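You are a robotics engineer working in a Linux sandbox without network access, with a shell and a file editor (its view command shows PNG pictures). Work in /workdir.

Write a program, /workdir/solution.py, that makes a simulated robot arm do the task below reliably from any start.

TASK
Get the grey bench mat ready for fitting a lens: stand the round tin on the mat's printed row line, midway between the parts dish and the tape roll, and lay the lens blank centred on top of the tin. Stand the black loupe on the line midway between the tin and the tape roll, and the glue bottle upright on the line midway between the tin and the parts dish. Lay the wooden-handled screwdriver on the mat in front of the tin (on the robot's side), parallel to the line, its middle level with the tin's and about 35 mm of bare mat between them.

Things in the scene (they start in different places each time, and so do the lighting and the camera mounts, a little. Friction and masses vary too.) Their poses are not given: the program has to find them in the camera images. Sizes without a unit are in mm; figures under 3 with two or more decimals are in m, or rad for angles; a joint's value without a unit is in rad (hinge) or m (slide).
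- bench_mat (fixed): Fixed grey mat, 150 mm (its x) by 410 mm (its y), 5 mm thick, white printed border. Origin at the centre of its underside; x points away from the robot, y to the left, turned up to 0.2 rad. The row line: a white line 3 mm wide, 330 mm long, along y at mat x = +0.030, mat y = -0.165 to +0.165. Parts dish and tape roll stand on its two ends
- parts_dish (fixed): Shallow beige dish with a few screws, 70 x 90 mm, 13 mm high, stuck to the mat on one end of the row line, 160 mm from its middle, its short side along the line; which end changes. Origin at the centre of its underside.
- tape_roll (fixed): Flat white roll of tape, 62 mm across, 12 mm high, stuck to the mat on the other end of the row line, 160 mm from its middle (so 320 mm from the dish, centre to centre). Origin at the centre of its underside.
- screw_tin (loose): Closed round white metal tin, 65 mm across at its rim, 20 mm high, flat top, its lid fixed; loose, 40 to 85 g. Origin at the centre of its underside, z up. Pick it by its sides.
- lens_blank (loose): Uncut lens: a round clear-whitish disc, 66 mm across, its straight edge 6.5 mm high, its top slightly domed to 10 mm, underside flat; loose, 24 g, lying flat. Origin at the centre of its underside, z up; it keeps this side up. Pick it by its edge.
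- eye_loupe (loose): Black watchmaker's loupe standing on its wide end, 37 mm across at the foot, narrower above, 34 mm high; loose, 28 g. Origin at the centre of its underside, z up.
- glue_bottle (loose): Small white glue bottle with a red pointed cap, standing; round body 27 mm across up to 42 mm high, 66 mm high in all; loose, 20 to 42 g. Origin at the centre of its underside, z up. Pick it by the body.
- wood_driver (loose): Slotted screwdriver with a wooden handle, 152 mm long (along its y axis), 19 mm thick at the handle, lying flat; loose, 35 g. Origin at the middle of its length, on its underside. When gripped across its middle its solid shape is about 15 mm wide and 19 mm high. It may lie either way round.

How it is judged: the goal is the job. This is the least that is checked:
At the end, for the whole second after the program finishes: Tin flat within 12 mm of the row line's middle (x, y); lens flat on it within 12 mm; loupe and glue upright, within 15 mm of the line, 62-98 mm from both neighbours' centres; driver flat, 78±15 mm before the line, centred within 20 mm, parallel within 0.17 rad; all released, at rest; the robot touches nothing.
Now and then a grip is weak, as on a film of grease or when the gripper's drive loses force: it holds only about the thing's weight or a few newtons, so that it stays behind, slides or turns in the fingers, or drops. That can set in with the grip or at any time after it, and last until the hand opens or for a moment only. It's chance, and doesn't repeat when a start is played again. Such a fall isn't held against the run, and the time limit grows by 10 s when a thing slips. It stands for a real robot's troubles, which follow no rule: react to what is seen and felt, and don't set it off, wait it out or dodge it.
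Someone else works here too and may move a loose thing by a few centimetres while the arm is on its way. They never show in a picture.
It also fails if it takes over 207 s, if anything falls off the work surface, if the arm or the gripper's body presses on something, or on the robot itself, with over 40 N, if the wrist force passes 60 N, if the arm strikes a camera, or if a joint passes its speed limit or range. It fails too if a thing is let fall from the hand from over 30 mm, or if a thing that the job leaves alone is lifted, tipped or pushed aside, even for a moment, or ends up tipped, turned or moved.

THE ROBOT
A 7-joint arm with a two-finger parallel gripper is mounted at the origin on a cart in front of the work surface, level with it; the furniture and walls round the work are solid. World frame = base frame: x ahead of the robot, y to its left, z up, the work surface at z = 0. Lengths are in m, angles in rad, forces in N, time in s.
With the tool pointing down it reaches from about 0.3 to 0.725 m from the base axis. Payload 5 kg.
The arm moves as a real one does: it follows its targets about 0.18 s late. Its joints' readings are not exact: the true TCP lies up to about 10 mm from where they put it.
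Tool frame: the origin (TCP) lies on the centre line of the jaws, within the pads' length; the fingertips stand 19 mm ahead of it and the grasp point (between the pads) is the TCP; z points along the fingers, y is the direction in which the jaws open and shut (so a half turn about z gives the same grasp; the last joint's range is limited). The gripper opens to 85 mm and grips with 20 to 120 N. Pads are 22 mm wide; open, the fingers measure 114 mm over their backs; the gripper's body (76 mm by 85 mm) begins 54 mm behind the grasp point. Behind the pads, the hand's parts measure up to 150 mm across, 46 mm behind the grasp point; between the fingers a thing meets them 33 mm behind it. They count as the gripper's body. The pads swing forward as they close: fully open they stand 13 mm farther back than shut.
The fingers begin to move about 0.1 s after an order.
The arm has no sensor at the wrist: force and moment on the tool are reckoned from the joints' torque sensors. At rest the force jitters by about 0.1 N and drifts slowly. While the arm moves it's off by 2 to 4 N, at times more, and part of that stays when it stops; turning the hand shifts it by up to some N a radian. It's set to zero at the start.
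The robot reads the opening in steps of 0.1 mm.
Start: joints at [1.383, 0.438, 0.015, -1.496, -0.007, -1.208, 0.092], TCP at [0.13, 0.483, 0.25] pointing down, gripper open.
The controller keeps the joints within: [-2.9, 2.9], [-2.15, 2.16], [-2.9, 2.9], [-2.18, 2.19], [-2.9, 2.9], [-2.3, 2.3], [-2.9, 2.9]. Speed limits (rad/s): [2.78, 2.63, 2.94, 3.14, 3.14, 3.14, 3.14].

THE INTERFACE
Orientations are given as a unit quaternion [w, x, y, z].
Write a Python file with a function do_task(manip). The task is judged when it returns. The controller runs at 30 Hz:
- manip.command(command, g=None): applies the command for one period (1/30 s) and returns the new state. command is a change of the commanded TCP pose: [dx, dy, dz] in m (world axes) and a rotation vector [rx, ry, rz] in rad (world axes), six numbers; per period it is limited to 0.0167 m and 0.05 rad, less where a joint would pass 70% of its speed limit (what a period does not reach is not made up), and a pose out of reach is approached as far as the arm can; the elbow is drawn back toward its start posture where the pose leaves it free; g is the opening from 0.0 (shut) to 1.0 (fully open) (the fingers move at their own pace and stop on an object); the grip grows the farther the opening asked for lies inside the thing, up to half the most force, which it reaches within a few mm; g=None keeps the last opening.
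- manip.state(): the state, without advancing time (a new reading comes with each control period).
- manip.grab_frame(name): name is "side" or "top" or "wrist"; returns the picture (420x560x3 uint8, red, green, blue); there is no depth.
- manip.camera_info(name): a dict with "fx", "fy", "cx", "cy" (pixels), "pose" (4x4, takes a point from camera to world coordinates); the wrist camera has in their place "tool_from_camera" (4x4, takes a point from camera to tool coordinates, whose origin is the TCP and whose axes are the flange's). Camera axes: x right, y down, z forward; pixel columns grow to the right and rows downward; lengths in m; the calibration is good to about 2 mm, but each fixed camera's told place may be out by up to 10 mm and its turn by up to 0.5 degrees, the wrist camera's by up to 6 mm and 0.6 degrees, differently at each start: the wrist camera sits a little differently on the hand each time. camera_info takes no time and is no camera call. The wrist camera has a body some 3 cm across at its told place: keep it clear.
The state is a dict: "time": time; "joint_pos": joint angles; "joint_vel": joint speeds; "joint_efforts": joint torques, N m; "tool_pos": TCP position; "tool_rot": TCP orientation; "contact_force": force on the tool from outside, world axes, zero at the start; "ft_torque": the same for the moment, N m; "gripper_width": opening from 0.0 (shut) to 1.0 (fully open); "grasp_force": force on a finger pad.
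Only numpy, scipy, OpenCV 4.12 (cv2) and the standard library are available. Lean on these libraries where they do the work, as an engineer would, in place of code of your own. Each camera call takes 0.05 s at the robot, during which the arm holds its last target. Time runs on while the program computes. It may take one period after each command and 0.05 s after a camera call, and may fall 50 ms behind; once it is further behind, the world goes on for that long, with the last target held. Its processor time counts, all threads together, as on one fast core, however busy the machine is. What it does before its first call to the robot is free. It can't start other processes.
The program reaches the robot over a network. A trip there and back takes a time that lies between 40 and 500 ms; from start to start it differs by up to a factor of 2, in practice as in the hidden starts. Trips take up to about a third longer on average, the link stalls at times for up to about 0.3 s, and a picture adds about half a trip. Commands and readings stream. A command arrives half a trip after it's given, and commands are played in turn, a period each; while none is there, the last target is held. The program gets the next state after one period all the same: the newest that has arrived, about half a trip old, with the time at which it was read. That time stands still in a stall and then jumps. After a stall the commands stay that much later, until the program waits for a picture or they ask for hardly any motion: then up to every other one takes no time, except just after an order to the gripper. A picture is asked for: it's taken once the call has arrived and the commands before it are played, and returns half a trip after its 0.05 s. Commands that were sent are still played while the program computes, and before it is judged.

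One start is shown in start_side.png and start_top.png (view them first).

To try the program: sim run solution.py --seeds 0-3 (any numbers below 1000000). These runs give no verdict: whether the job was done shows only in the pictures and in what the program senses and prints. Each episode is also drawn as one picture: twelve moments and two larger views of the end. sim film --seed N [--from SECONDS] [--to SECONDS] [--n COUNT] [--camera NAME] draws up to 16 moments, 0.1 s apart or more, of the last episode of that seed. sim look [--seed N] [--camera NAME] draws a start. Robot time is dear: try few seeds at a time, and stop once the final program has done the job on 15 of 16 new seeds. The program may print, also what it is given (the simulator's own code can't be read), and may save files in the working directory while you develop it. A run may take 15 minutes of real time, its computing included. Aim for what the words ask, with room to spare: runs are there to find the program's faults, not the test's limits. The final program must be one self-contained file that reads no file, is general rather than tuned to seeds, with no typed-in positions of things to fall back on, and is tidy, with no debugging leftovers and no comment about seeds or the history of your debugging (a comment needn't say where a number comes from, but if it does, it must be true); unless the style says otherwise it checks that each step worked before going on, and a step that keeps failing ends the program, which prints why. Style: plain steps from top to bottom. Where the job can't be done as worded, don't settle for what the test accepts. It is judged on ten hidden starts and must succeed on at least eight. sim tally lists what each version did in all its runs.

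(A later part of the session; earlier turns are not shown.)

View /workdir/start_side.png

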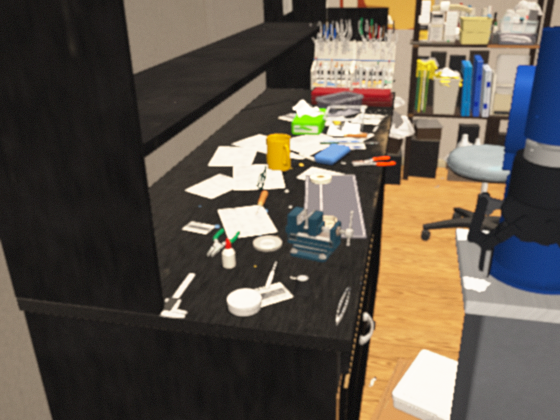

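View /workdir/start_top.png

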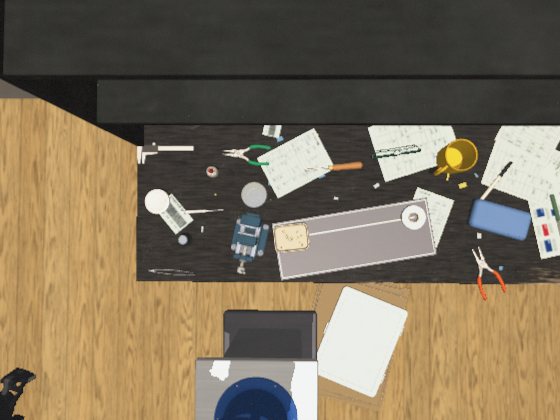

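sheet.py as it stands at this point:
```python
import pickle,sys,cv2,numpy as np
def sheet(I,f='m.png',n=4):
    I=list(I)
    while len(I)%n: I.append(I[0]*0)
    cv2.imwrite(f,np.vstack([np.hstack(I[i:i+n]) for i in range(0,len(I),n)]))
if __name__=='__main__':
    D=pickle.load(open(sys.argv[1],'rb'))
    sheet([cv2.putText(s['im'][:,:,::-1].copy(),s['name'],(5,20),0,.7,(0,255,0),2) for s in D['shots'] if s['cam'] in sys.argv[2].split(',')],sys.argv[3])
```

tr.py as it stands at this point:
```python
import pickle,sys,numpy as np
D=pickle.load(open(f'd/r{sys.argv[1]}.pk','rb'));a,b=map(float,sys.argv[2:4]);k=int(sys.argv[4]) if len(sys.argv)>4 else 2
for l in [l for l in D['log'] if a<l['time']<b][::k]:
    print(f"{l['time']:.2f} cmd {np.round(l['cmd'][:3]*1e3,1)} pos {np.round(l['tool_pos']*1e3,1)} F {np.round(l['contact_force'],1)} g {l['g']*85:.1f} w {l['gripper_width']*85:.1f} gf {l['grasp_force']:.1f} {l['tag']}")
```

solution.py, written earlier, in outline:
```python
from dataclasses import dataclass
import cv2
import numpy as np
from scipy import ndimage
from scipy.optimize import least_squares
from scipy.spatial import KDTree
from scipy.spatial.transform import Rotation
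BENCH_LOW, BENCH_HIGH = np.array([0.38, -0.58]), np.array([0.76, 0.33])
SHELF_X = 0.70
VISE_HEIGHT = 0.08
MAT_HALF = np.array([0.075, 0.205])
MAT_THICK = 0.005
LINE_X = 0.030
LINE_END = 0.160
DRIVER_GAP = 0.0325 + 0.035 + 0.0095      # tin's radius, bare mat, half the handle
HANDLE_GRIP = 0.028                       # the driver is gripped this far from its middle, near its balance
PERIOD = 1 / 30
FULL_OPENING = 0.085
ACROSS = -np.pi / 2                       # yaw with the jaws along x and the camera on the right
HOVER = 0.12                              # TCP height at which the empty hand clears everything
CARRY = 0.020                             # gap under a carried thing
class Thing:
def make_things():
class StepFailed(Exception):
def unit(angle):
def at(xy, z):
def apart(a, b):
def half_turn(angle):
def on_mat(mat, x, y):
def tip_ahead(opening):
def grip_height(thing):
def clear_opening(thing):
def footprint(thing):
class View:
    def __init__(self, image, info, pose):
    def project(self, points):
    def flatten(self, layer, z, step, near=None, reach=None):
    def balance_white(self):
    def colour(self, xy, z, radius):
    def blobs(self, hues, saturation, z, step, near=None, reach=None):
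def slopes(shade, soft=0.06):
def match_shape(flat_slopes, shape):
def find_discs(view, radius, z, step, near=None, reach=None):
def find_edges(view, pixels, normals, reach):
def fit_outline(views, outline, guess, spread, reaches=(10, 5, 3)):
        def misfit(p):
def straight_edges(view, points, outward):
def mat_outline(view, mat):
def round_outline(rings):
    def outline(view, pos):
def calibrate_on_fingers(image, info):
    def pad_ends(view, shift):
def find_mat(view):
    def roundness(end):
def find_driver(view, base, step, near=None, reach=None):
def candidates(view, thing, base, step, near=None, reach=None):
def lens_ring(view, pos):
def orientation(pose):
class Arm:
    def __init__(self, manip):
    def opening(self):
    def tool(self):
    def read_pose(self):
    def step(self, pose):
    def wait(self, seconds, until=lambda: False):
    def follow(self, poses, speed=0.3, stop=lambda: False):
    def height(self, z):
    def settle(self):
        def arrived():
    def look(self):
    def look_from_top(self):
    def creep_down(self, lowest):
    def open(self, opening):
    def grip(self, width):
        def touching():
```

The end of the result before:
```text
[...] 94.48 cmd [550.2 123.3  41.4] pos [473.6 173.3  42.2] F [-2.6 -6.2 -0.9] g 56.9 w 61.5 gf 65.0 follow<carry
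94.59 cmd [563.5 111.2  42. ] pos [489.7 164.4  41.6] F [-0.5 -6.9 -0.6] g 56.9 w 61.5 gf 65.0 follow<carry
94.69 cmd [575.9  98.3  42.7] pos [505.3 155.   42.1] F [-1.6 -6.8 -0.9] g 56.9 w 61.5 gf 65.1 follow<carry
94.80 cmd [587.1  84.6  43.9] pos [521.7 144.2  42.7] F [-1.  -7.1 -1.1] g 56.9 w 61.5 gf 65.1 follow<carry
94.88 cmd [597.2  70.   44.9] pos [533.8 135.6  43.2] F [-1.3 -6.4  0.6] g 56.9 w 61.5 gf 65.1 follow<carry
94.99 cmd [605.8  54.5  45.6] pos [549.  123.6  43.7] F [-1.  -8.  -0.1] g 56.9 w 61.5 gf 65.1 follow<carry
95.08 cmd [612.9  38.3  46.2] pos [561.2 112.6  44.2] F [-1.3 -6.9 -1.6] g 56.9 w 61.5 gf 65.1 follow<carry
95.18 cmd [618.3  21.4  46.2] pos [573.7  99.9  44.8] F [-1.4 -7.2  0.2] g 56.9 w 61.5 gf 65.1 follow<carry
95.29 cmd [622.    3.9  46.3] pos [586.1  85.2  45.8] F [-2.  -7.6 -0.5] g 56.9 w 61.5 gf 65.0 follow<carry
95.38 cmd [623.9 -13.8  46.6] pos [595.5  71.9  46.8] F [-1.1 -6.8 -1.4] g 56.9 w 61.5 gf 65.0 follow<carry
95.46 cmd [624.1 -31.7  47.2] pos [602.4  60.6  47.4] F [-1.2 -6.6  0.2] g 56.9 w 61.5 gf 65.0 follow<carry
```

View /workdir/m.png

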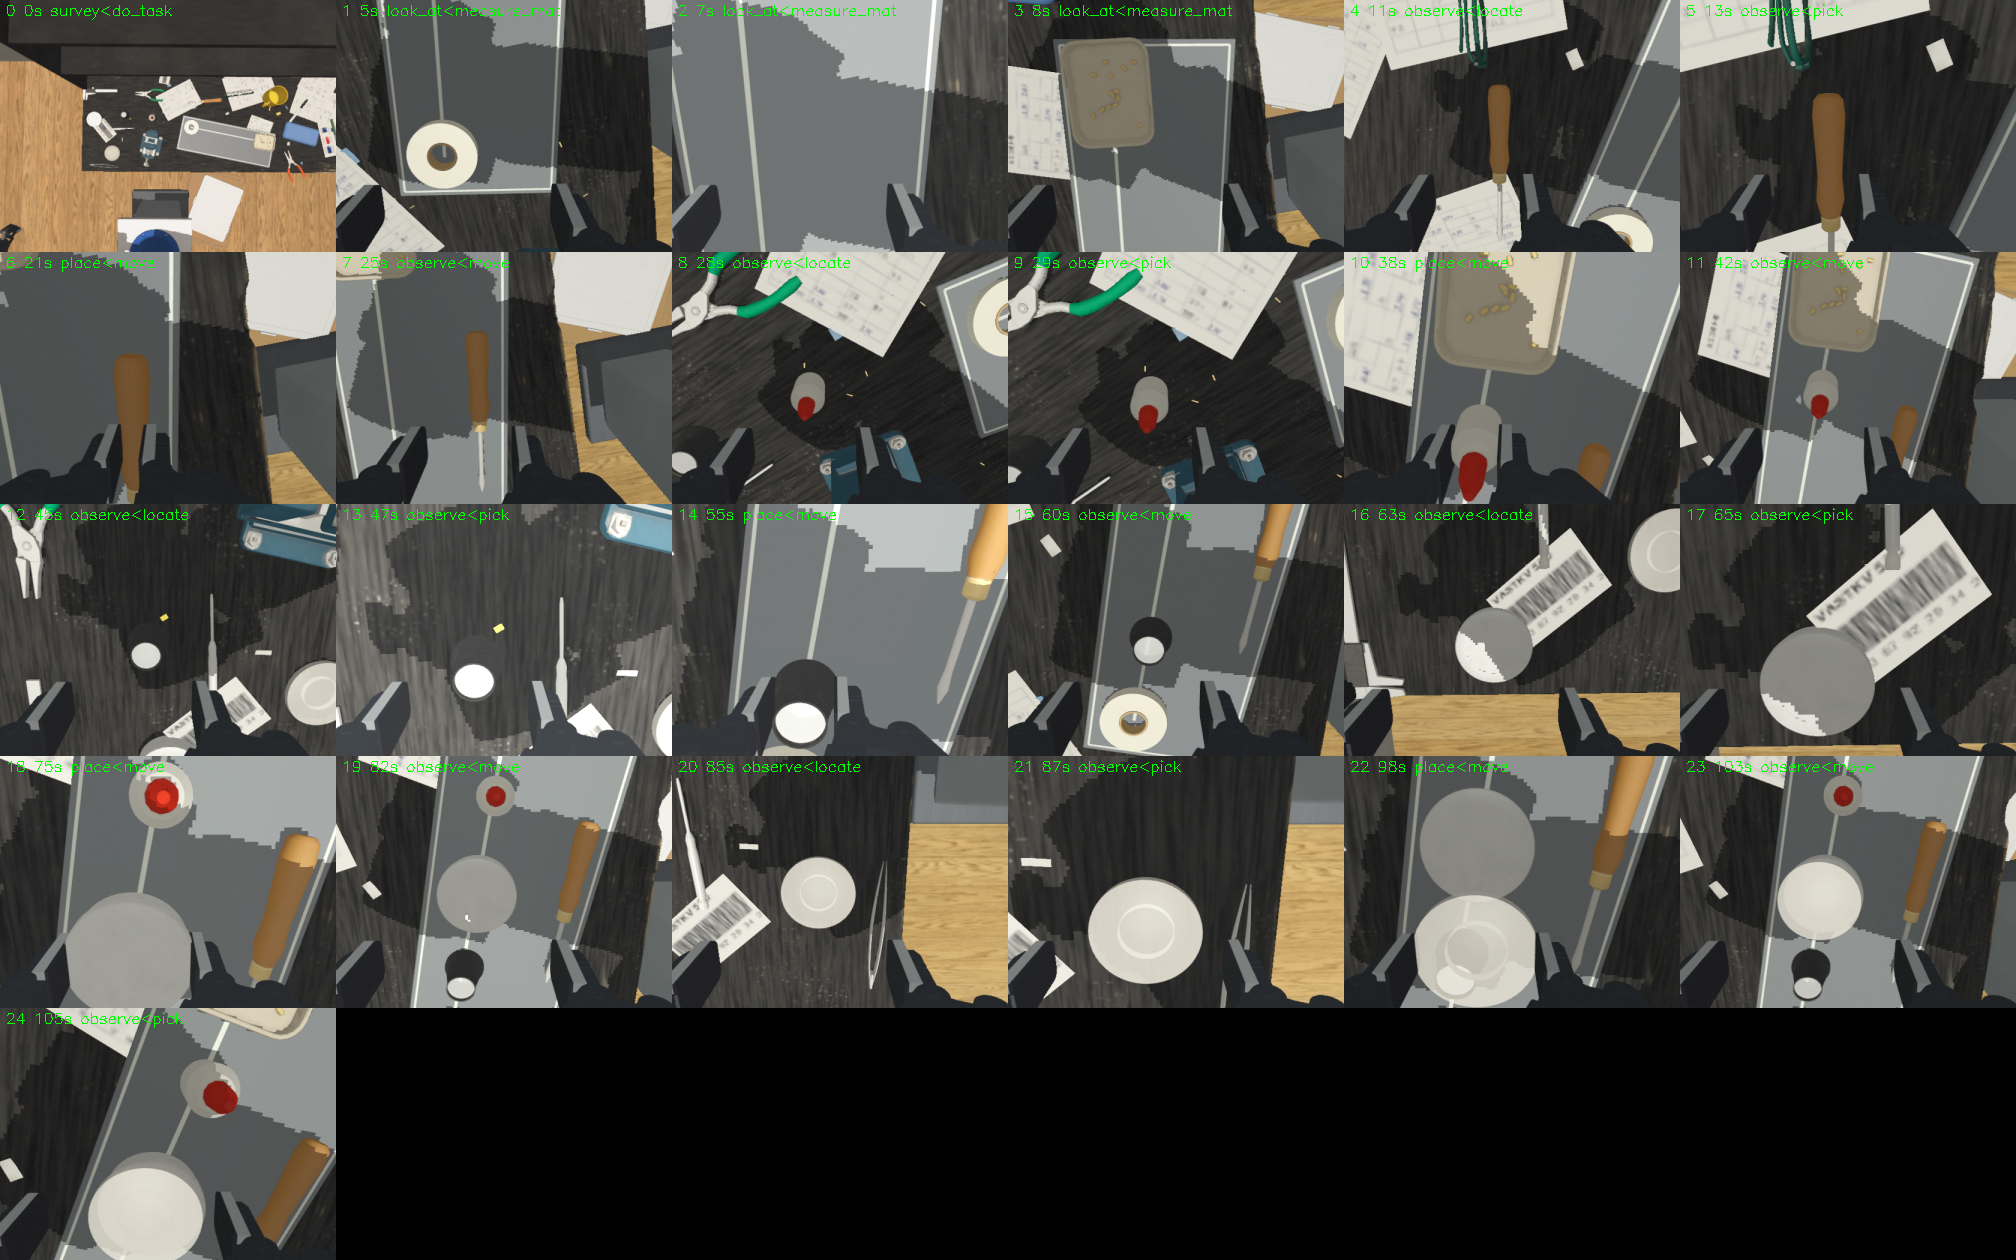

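```bash
cd /workdir; cat > ld.py <<'E'
from solution import *
import pickle
from sheet import sheet
np.set_printoptions(precision=4,suppress=True)
def tool(s):
    T=np.eye(4);T[:3,:3]=Rotation.from_quat(s['tool_rot'],scalar_first=True).as_matrix();T[:3,3]=s['tool_pos'];return T
def load(t):
    D=pickle.load(open(f'd/r{t}.pk','rb'))
    return D,lambda i:View(D['shots'][i]['im'],D['info']['wrist'],tool(D['shots'][i]['st'])@D['mount'])
def draw(v,px):
    im=v.image[:,:,::-1].copy()
    for u in px:cv2.circle(im,tuple(int(round(a)) for a in np.clip(u,-99,999)),1,(0,255,0),-1)
    return im
tin,lens,loupe,glue,drv=make_things()
E
cat > t5.py <<'E'
from ld import *
D,V=load('344887');out=[]
for i in (1,2,3):
  for z in (.005,.012):
    v=V(i);p,q=fit_outline([v],mat_outline,np.r_[.495,-.308,z,-.195],np.array([.02,.02,.01,.05]),(20,8,3));print(i,p,q,D['shots'][i]['st']['tool_pos']);out.append(draw(v,mat_outline(v,p)[0]))
v=V(18);T=tool(D['shots'][18]['st']);h=T[:3,3]-[0,0,grip_height(tin)]
ol=round_outline(tin.rings);p,q=fit_outline([v],ol,h,[1e-4,1e-4,.02],(25,10,3));print(p-h,q);out.append(draw(v,ol(v,p)[0]))
for i,g in ((23,[.522,-.313,.03]),(24,[.522,-.313,.03]),(19,[.522,-.313,.03])):
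    v=V(i);ol=round_outline(lens.rings);c=candidates(v,lens,.03,.001,np.array(g),.1);p,q=fit_outline([v],ol,at(c[0],.03),[.005,.005,.002]);print(i,c[0],p,q);out.append(draw(v,ol(v,p)[0]))
sheet(out)
E
python3 t5.py; python3 tr.py 344887 13.5 18.5 4;python3 tr.py 344887 21.4 23.5 3
```

View /workdir/m.png

```text
1 [ 0.4954 -0.3056  0.0086 -0.1949] 0.8725490196078431 [ 0.517  -0.1664  0.1311]
1 [ 0.4954 -0.3056  0.0087 -0.1949] 0.8725490196078431 [ 0.517  -0.1664  0.1311]
2 [ 0.4909 -0.3073  0.0056 -0.1975] 0.7733333333333333 [ 0.4927 -0.2842  0.043 ]
2 [ 0.4909 -0.3072  0.0057 -0.1972] 0.7733333333333333 [ 0.4927 -0.2842  0.043 ]
3 [ 0.4952 -0.3103  0.0087 -0.1944] 0.7903225806451613 [ 0.4646 -0.4315  0.1309]
3 [ 0.4952 -0.3103  0.0087 -0.1945] 0.7903225806451613 [ 0.4646 -0.4315  0.1309]
[ 0.0004 -0.     -0.0015] 0.5306122448979592
23 [ 0.525 -0.312] [ 0.5259 -0.3109  0.029 ] 0.7666666666666667
24 [ 0.524 -0.313] [ 0.5235 -0.3094  0.0288] 0.5106382978723404
19 [ 0.521 -0.317] [ 0.5231 -0.3127  0.0195] 0.8166666666666667
13.52 cmd [ 670.  -237.8   27.1] pos [ 672.  -235.4   47.3] F [-1.1 -7.   1. ] g 46.0 w 46.0 gf 0.0 follow<pick
13.65 cmd [ 670.  -237.8   26.8] pos [ 671.3 -234.8   39. ] F [-0.8 -8.6 -0.6] g 46.0 w 46.0 gf 0.0 wait<settle
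13.78 cmd [ 670.  -237.8   26.8] pos [ 670.4 -235.3   31.3] F [-0.1 -7.2  0.4] g 46.0 w 46.0 gf 0.0 wait<settle
13.91 cmd [ 670.  -237.8   26.6] pos [ 670.  -236.2   27.3] F [-1.1 -6.7  0.8] g 46.0 w 46.0 gf 0.0 creep_down<g
14.05 cmd [ 670.  -237.8   26. ] pos [ 670.3 -236.8   27. ] F [-1.3 -6.5  0.6] g 46.0 w 46.0 gf 0.0 creep_down<g
14.18 cmd [ 670.  -237.8   25.3] pos [ 670.3 -236.9   27. ] F [-1.2 -6.8  0.8] g 46.0 w 46.0 gf 0.0 creep_down<g
14.32 cmd [ 670.  -237.8   24.9] pos [ 670.3 -237.1   26.9] F [-1.4 -6.8  0.8] g 46.0 w 46.0 gf 0.0 creep_down<g
14.46 cmd [ 670.  -237.8   24.9] pos [ 670.4 -237.3   26.8] F [-1.4 -7.   0.9] g 46.0 w 46.0 gf 0.2 creep_down<g
14.58 cmd [ 670.  -237.8   24.8] pos [ 670.4 -237.4   26.8] F [-2.3 -6.   2.3] g 46.0 w 46.0 gf 0.9 creep_down<g
14.72 cmd [ 670.  -237.8   24.8] pos [ 670.4 -237.4   26.6] F [-3.4 -3.7 11.9] g 46.0 w 46.0 gf 5.8 creep_down<g
14.86 cmd [ 670.  -237.8   27.1] pos [ 670.4 -237.4   26.4] F [-3.5 -1.6 22.3] g 46.0 w 46.0 gf 11.0 follow<pick
14.97 cmd [ 670.  -237.8   29.7] pos [ 670.4 -237.4   26.4] F [-3.4 -1.1 22.2] g 46.0 w 46.0 gf 11.0 follow<pick
15.12 cmd [ 670.  -237.8   33.1] pos [ 670.4 -237.4   26.4] F [-3.4 -0.9 22.2] g 46.0 w 46.0 gf 11.0 follow<pick
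15.23 cmd [ 670.  -237.8   34.3] pos [ 670.4 -237.4   26.4] F [-3.4 -1.  22.2] g 46.0 w 46.0 gf 11.0 wait<settle
15.38 cmd [ 670.  -237.8   34.3] pos [ 670.4 -237.4   26.4] F [-3.5 -0.9 22.2] g 46.0 w 46.0 gf 11.0 wait<settle
15.51 cmd [ 670.  -237.8   34.3] pos [ 670.3 -237.4   26.5] F [ 1.6 -3.4 12.7] g 46.0 w 46.0 gf 6.2 wait<settle
15.62 cmd [ 670.  -237.8   34.3] pos [ 669.3 -237.6   26.9] F [ 0.6 -7.5 -0.2] g 46.0 w 46.0 gf 0.0 wait<settle
15.78 cmd [ 670.  -237.8   34.3] pos [ 668.2 -238.5   29.5] F [-0.2 -6.8 -1.3] g 46.0 w 46.0 gf 0.0 wait<settle
15.91 cmd [ 670.  -237.8   34.3] pos [ 668.7 -238.9   32.7] F [-1.4 -6.7 -0.8] g 18.0 w 46.0 gf 0.0 wait<grip
16.05 cmd [ 670.  -237.8   34.3] pos [ 668.7 -239.3   34.1] F [-0.8 -7.  -0.7] g 18.0 w 46.0 gf 0.0 wait<grip
16.17 cmd [ 670.  -237.8   34.3] pos [ 668.5 -239.3   34.1] F [-0.6 -6.8 -1. ] g 18.0 w 46.0 gf 0.0 wait<grip
16.31 cmd [ 670.  -237.8   34.3] pos [ 668.5 -238.9   34.1] F [-1.2 -7.3 -0.8] g 18.0 w 40.2 gf 0.0 wait<grip
16.40 cmd [ 670.  -237.8   34.3] pos [ 669.  -237.9   33.9] F [-1.4 -7.8 -0.8] g 18.0 w 26.6 gf 0.0 wait<grip
16.59 cmd [ 670.  -237.8   34.3] pos [ 669.2 -237.2   33.9] F [-0.2 -7.6 -1. ] g 17.6 w 18.0 gf 0.0 grip<g
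16.72 cmd [ 670.  -237.8   34.3] pos [ 669.4 -237.3   34. ] F [-0.6 -7.2 -1.4] g 17.1 w 18.0 gf 0.0 grip<g
16.84 cmd [ 670.  -237.8   34.3] pos [ 670.2 -237.6   35.1] F [-0.2 -7.6 -1. ] g 16.5 w 18.0 gf 0.0 grip<g
16.98 cmd [ 670.  -237.8   34.3] pos [ 670.4 -237.7   35.6] F [-0.2 -8.3 -1.1] g 16.0 w 17.5 gf 0.0 grip<g
17.12 cmd [ 670.  -237.8   34.3] pos [ 670.4 -237.7   35.6] F [-0.2 -8.3 -0.9] g 15.5 w 17.0 gf 0.0 grip<g
17.26 cmd [ 670.  -237.8   34.3] pos [ 670.5 -237.7   35.6] F [-0.3 -8.7 -1.1] g 14.9 w 16.4 gf 0.0 grip<g
17.36 cmd [ 670.  -237.8   34.3] pos [ 670.8 -237.1   35.5] F [-0.4 -8.7 -0.9] g 14.4 w 16.1 gf 0.0 grip<g
17.51 cmd [ 670.  -237.8   34.3] pos [ 670.9 -237.    35.5] F [-0.5 -9.3 -1. ] g 13.9 w 15.4 gf 0.0 grip<g
17.64 cmd [ 670.  -237.8   34.3] pos [ 670.9 -237.    35.5] F [-0.5 -9.3 -1.1] g 13.3 w 15.0 gf 0.7 grip<g
17.78 cmd [ 670.  -237.8   34.3] pos [ 670.9 -237.    35.5] F [-0.6 -8.5  0.9] g 6.7 w 14.5 gf 5.4 follow<grip
17.91 cmd [ 670.  -237.8   35. ] pos [ 670.7 -237.5   35.5] F [-0.3 -7.3  2.6] g 6.7 w 14.1 gf 10.7 follow<grip
18.06 cmd [ 670.  -237.8   36.6] pos [ 670.7 -237.6   35.6] F [-0.6 -6.3  6.5] g 6.7 w 13.7 gf 19.9 follow<grip
18.18 cmd [ 670.  -237.8   37.3] pos [ 670.8 -237.7   35.7] F [-0.4 -5.9 16.9] g 6.7 w 12.0 gf 59.4 follow<grip
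18.36 cmd [ 670.  -237.8   37.7] pos [ 670.7 -237.7   35.7] F [ 3.1 -7.4 16.1] g 6.7 w 12.0 gf 58.9 follow<carry
18.49 cmd [ 670.  -237.8   43. ] pos [ 670.3 -237.7   35.8] F [ 2.3 -9.2  8.3] g 6.7 w 12.0 gf 57.9 follow<carry
21.44 cmd [ 439.3 -326.3   45.4] pos [ 438.7 -326.1   45.5] F [-1.2 -6.6 -0.1] g 6.7 w 12.0 gf 57.7 look<place
21.56 cmd [ 439.3 -326.3   44.9] pos [ 438.9 -326.4   46.1] F [-0.9 -6.9 -1.2] g 6.7 w 12.0 gf 57.7 follow<place
21.66 cmd [ 439.3 -326.3   40.8] pos [ 439.  -326.5   46.5] F [-1.  -6.8 -1.5] g 6.7 w 12.0 gf 57.7 follow<place
21.76 cmd [ 439.3 -326.3   37.8] pos [ 439.  -326.5   46.5] F [-1.  -6.9 -1.4] g 6.7 w 12.0 gf 57.7 wait<settle
21.85 cmd [ 439.3 -326.3   37.8] pos [ 438.9 -326.8   46.5] F [-1.  -7.1 -0.9] g 6.7 w 12.0 gf 57.7 wait<settle
21.95 cmd [ 439.3 -326.3   37.8] pos [ 439.4 -327.4   46.5] F [-1.6 -7.  -0.9] g 6.7 w 12.0 gf 57.7 wait<settle
22.06 cmd [ 439.3 -326.3   37.8] pos [ 440.  -328.5   45.9] F [-2.1 -7.3  0. ] g 6.7 w 12.0 gf 57.7 wait<settle
22.15 cmd [ 439.3 -326.3   37.8] pos [ 440.3 -328.1   43.9] F [-1.5 -7.5 -0.3] g 6.7 w 12.0 gf 57.7 wait<settle
22.15 cmd [ 439.3 -326.3   37.8] pos [ 440.3 -328.1   43.9] F [-1.5 -7.5 -0.3] g 6.7 w 12.0 gf 57.7 wait<settle
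22.36 cmd [ 439.3 -326.3   37.8] pos [ 439.7 -326.3   39.2] F [-0.7 -5.5  9.4] g 6.7 w 12.0 gf 58.7 wait<settle
22.44 cmd [ 439.3 -326.3   39.1] pos [ 439.7 -326.3   39.1] F [-1.4 -3.6 17.5] g 46.0 w 12.0 gf 59.6 wait<open
22.54 cmd [ 439.3 -326.3   39.1] pos [ 439.7 -326.3   39.1] F [-1.9 -3.5 17.9] g 46.0 w 12.0 gf 59.7 wait<open
22.66 cmd [ 439.3 -326.3   39.1] pos [ 439.7 -326.3   39.1] F [-3.9 -3.3 19.2] g 46.0 w 12.0 gf 59.9 wait<open
22.75 cmd [ 439.3 -326.3   39.1] pos [ 439.8 -326.4   39. ] F [-3.9 -1.7 22. ] g 46.0 w 12.0 gf 60.4 wait<open
22.84 cmd [ 439.3 -326.3   39.1] pos [ 439.7 -326.4   38.9] F [-1.2 -7.   0.9] g 46.0 w 19.2 gf 0.0 wait<open
22.96 cmd [ 439.3 -326.3   39.1] pos [ 439.3 -326.2   38.6] F [-1.4 -7.2  0.4] g 46.0 w 36.5 gf 0.0 wait<open
23.05 cmd [ 439.3 -326.3   39.1] pos [ 439.3 -326.2   38.5] F [-1.5 -7.7  0.5] g 46.0 w 45.9 gf 0.0 follow<move
23.15 cmd [ 439.3 -326.3   40.6] pos [ 439.4 -326.2   38.5] F [-1.3 -7.7  0.3] g 46.0 w 46.0 gf 0.0 follow<move
23.27 cmd [ 439.3 -326.3   46.8] pos [ 439.5 -326.1   38.5] F [-1.7 -7.5  0.3] g 46.0 w 46.0 gf 0.0 follow<move
23.32 cmd [ 439.3 -326.3   57.5] pos [ 439.6 -326.1   38.4] F [-1.6 -7.4  0.3] g 46.0 w 46.0 gf 0.0 follow<move
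23.45 cmd [ 439.3 -326.3   72.9] pos [ 439.6 -326.1   38.4] F [-1.7 -7.4  0.3] g 46.0 w 46.0 gf 0.0 follow<move
```

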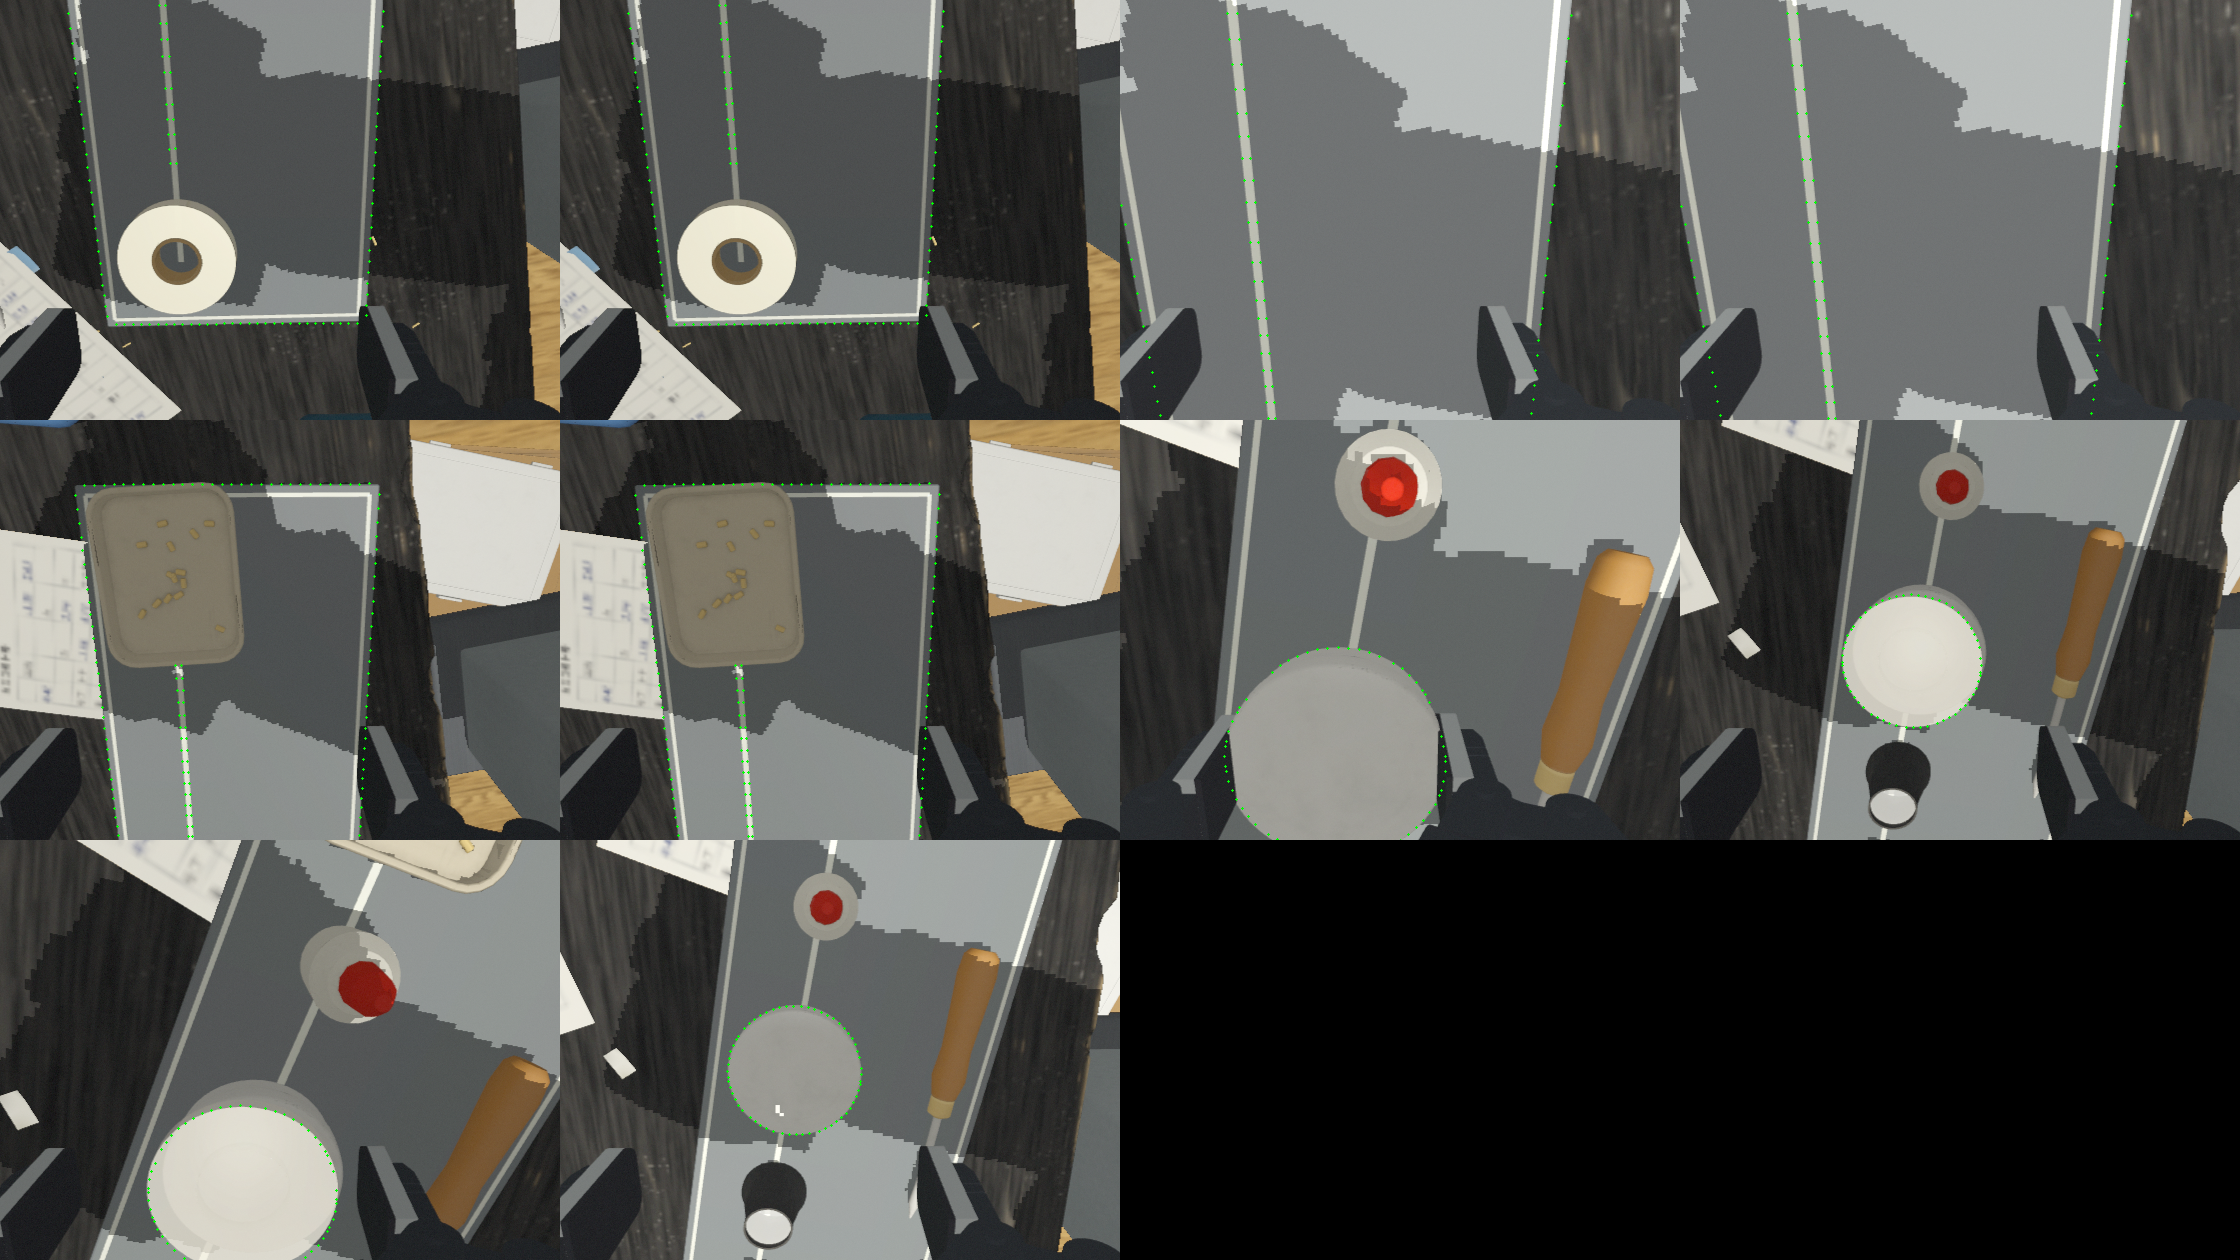

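```bash
cd /workdir; python3 tr.py 344887 6.2 7.6 1; python3 - <<'E'
from ld import *
D,V=load('344887')
for s in D['shots'][1:]:
    i=[k for k,l in enumerate(D['log']) if l['time']==s['st']['time']][0];L=D['log']
    print(s['name'],round(L[i]['time']-L[i-1]['time'],2),(L[i]['tool_pos']-L[i-1]['tool_pos'])*1e3,(L[i]['tool_pos']-L[i-1]['cmd'][:3])*1e3,(L[i+1]['tool_pos']-L[i]['tool_pos'])*1e3,np.abs(L[i]['joint_vel']).max().round(3))
E
```

```text
6.65 cmd [ 493.1 -285.1   45. ] pos [ 492.7 -284.2   43. ] F [-1.6 -7.3 -0.2] g 85.0 w 85.0 gf 0.0 look<look_at
6.68 cmd [ 493.1 -285.1   45. ] pos [ 492.8 -284.4   43.5] F [-1.8 -6.8 -0.4] g 85.0 w 85.0 gf 0.0 follow<look_at
6.72 cmd [ 493.1 -285.1   45. ] pos [ 493.  -284.6   44. ] F [-1.6 -6.8 -0.6] g 85.0 w 85.0 gf 0.0 follow<look_at
6.76 cmd [ 493.  -285.8   45.4] pos [ 493.2 -284.8   44.6] F [-2.3 -6.9 -0.6] g 85.0 w 85.0 gf 0.0 follow<look_at
6.79 cmd [ 492.7 -287.1   46.1] pos [ 493.4 -284.9   45. ] F [-2.5 -7.2 -0.7] g 85.0 w 85.0 gf 0.0 follow<look_at
6.83 cmd [ 492.3 -289.    47.3] pos [ 493.5 -284.9   45.3] F [-2.3 -7.1 -0.9] g 85.0 w 85.0 gf 0.0 follow<look_at
6.84 cmd [ 491.8 -291.7   48.8] pos [ 493.5 -285.    45.4] F [-2.5 -7.1 -1.4] g 85.0 w 85.0 gf 0.0 follow<look_at
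6.88 cmd [ 491.1 -295.    50.7] pos [ 493.5 -285.    45.5] F [-2.5 -6.7 -1.1] g 85.0 w 85.0 gf 0.0 follow<look_at
6.92 cmd [ 490.3 -298.9   53. ] pos [ 493.4 -284.9   45.5] F [-2.4 -6.7 -0.9] g 85.0 w 85.0 gf 0.0 follow<look_at
6.96 cmd [ 489.3 -303.5   55.6] pos [ 493.4 -284.9   45.5] F [-2.5 -6.9 -0.9] g 85.0 w 85.0 gf 0.0 follow<look_at
7.00 cmd [ 488.3 -308.7   58.7] pos [ 493.2 -285.    45.5] F [-2.5 -6.8 -1.2] g 85.0 w 85.0 gf 0.0 follow<look_at
7.03 cmd [ 487.1 -314.6   62.1] pos [ 493.  -285.1   45.5] F [-2.2 -7.4 -1.5] g 85.0 w 85.0 gf 0.0 follow<look_at
7.04 cmd [ 485.7 -321.2   65.9] pos [ 493.  -285.1   45.5] F [-2.4 -7.3 -1.2] g 85.0 w 85.0 gf 0.0 follow<look_at
7.08 cmd [ 484.3 -328.4   70. ] pos [ 492.9 -285.3   45.5] F [-2.4 -6.9 -1. ] g 85.0 w 85.0 gf 0.0 follow<look_at
7.12 cmd [ 482.7 -336.3   74.6] pos [ 492.9 -285.8   45.8] F [-2.3 -6.4 -0.3] g 85.0 w 85.0 gf 0.0 follow<look_at
7.16 cmd [ 480.9 -344.8   79.5] pos [ 493.  -286.5   46.1] F [-1.7 -6.7 -0.2] g 85.0 w 85.0 gf 0.0 follow<look_at
7.19 cmd [ 479.2 -353.3   84.4] pos [ 492.9 -287.7   46.5] F [-1.2 -5.9 -1.2] g 85.0 w 85.0 gf 0.0 follow<look_at
7.22 cmd [ 477.4 -361.8   89.4] pos [ 492.6 -289.5   47.1] F [-0.2 -6.9 -1.2] g 85.0 w 85.0 gf 0.0 follow<look_at
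7.25 cmd [ 475.7 -370.4   94.3] pos [ 491.6 -290.9   47.8] F [-0.7 -7.4 -2.4] g 85.0 w 85.0 gf 0.0 follow<look_at
7.29 cmd [ 474.  -378.9   99.2] pos [ 489.5 -293.9   49.6] F [-2.3 -7.4 -1.6] g 85.0 w 85.0 gf 0.0 follow<look_at
7.33 cmd [ 472.3 -386.9  103.9] pos [ 488.4 -297.4   51.8] F [-2.1 -6.9 -1.8] g 85.0 w 85.0 gf 0.0 follow<look_at
7.36 cmd [ 470.8 -394.3  108.1] pos [ 487.7 -301.9   54.6] F [-2.  -5.9 -1.1] g 85.0 w 85.0 gf 0.0 follow<look_at
7.39 cmd [ 469.5 -401.   112. ] pos [ 487.2 -307.3   57.9] F [-1.3 -6.4 -1.2] g 85.0 w 85.0 gf 0.0 follow<look_at
7.42 cmd [ 468.2 -407.1  115.5] pos [ 486.6 -313.4   61.6] F [-1.4 -6.3 -1.9] g 85.0 w 85.0 gf 0.0 follow<look_at
7.46 cmd [ 467.1 -412.5  118.7] pos [ 485.7 -320.    65.5] F [-1.2 -6.4 -0.9] g 85.0 w 85.0 gf 0.0 follow<look_at
7.48 cmd [ 466.2 -417.2  121.4] pos [ 484.7 -325.3   68.5] F [-1.2 -6.6 -0.7] g 85.0 w 85.0 gf 0.0 follow<look_at
7.52 cmd [ 465.3 -421.3  123.8] pos [ 483.3 -332.6   72.9] F [-1.  -6.5 -1. ] g 85.0 w 85.0 gf 0.0 follow<look_at
7.54 cmd [ 464.6 -424.7  125.8] pos [ 482.1 -338.5   76.2] F [-2.  -6.3 -1.6] g 85.0 w 85.0 gf 0.0 follow<look_at
7.58 cmd [ 464.1 -427.5  127.4] pos [ 480.5 -346.5   80.9] F [-1.3 -6.7 -1.7] g 85.0 w 85.0 gf 0.0 follow<look_at
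1 5s look_at<measure_mat 0.49 [1.2812 2.7172 0.1   ] [-0.0677  1.0902  1.0516] [ 0.1056 -0.0475  0.0027] 0.04
2 7s look_at<measure_mat 0.49 [ 0.0619  0.0881 -4.1296] [-0.3581  0.9199 -1.9595] [ 0.0694 -0.1607  0.4328] 0.029
3 8s look_at<measure_mat 0.47 [ 0.3474 -1.0762 -1.2309] [1.4321 0.5745 0.9383] [-0.6389 -0.692   0.0123] 0.019
4 11s observe<locate 0.5 [1.7856 1.3782 0.4935] [0.158  0.7577 0.2206] [-0.004   0.0064  0.0043] 0.006
5 13s observe<pick 0.5 [ 0.5891 -0.0519 -1.4043] [0.1782 0.3621 0.7097] [-0.0098 -0.0164 -0.0026] 0.005
6 21s place<move 0.47 [-2.4897 -0.4    -0.7625] [-0.5227  0.192   0.1067] [-0.0047 -0.0986  0.1736] 0.004
7 25s observe<move 0.52 [0.0007 0.1628 1.8691] [0.0105 0.4759 0.1066] [ 0.078  -0.077   0.2648] 0.013
8 28s observe<locate 0.68 [ 1.411   1.6319 -0.1106] [0.2504 0.1731 0.5847] [-0.1142 -0.201  -0.0477] 0.035
9 29s observe<pick 0.72 [-1.2238  0.9203 -2.6252] [-1.2681  0.7298 -0.1531] [ 0.0743 -0.0909  0.0655] 0.015
10 38s place<move 0.52 [ 1.1951 -2.4547 -1.3873] [ 1.1916 -0.0379 -0.7775] [-0.2027 -0.0729 -0.0926] 0.014
11 42s observe<move 0.5 [-0.9896  0.6974  1.3685] [-0.1467  0.5943 -0.4924] [-0.0025 -0.0114  0.0029] 0.004
12 45s observe<locate 0.5 [ 0.5242  0.9779 -1.1447] [0.2682 0.0709 1.0899] [-0.0533 -0.0096 -0.1849] 0.014
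13 47s observe<pick 0.45 [ 1.1564 -0.4834 -1.6698] [0.1263 0.5963 0.4656] [ 0.0035 -0.006   0.0006] 0.002
14 55s place<move 0.49 [-1.8342 -1.4586 -0.218 ] [ 0.2072 -0.0104  0.7462] [-0.0243 -0.0017 -0.008 ] 0.004
15 60s observe<move 0.42 [-0.7963  0.5535  0.8303] [-0.4382 -0.0099 -0.1532] [-0.0145 -0.0328  0.0083] 0.003
16 63s observe<locate 0.51 [ 0.4203  0.1703 -1.8615] [0.0967 0.1603 0.6763] [ 0.0074  0.0002 -0.0306] 0.005
17 65s observe<pick 0.45 [ 0.8235 -0.0216 -1.4337] [0.3942 0.3726 1.0222] [-0.0001 -0.0013 -0.002 ] 0.003
18 75s place<move 0.58 [-0.7777 -0.6918 -1.4223] [0.1069 0.3231 0.6884] [-0.0205 -0.0148  0.0017] 0.003
19 82s observe<move 0.53 [-1.3579 -0.0222  1.3337] [-0.1232  0.5669 -0.3177] [ 0.0036 -0.      0.0042] 0.003
20 85s observe<locate 0.53 [-0.8012  3.9709 -1.9972] [-0.2564  2.5455  0.2987] [-0.0332  0.0507 -0.0349] 0.008
21 87s observe<pick 0.49 [ 0.156   0.104  -1.0528] [-0.1845  0.0804  0.7159] [-0.0941 -0.0405 -0.1509] 0.012
22 98s place<move 0.46 [-0.8866 -0.887  -0.1153] [0.3547 0.7555 0.438 ] [-0.0186 -0.0038 -0.0083] 0.003
23 103s observe<move 0.47 [-0.3705  0.9204  2.1764] [-0.6769 -0.106  -0.3285] [ 0.3162  0.3866 -0.05  ] 0.011
24 105s observe<pick 0.49 [ 0.1279 -1.6003 -1.1936] [-0.0716 -0.6149  1.3728] [-0.0115 -0.0045 -0.006 ] 0.004
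```

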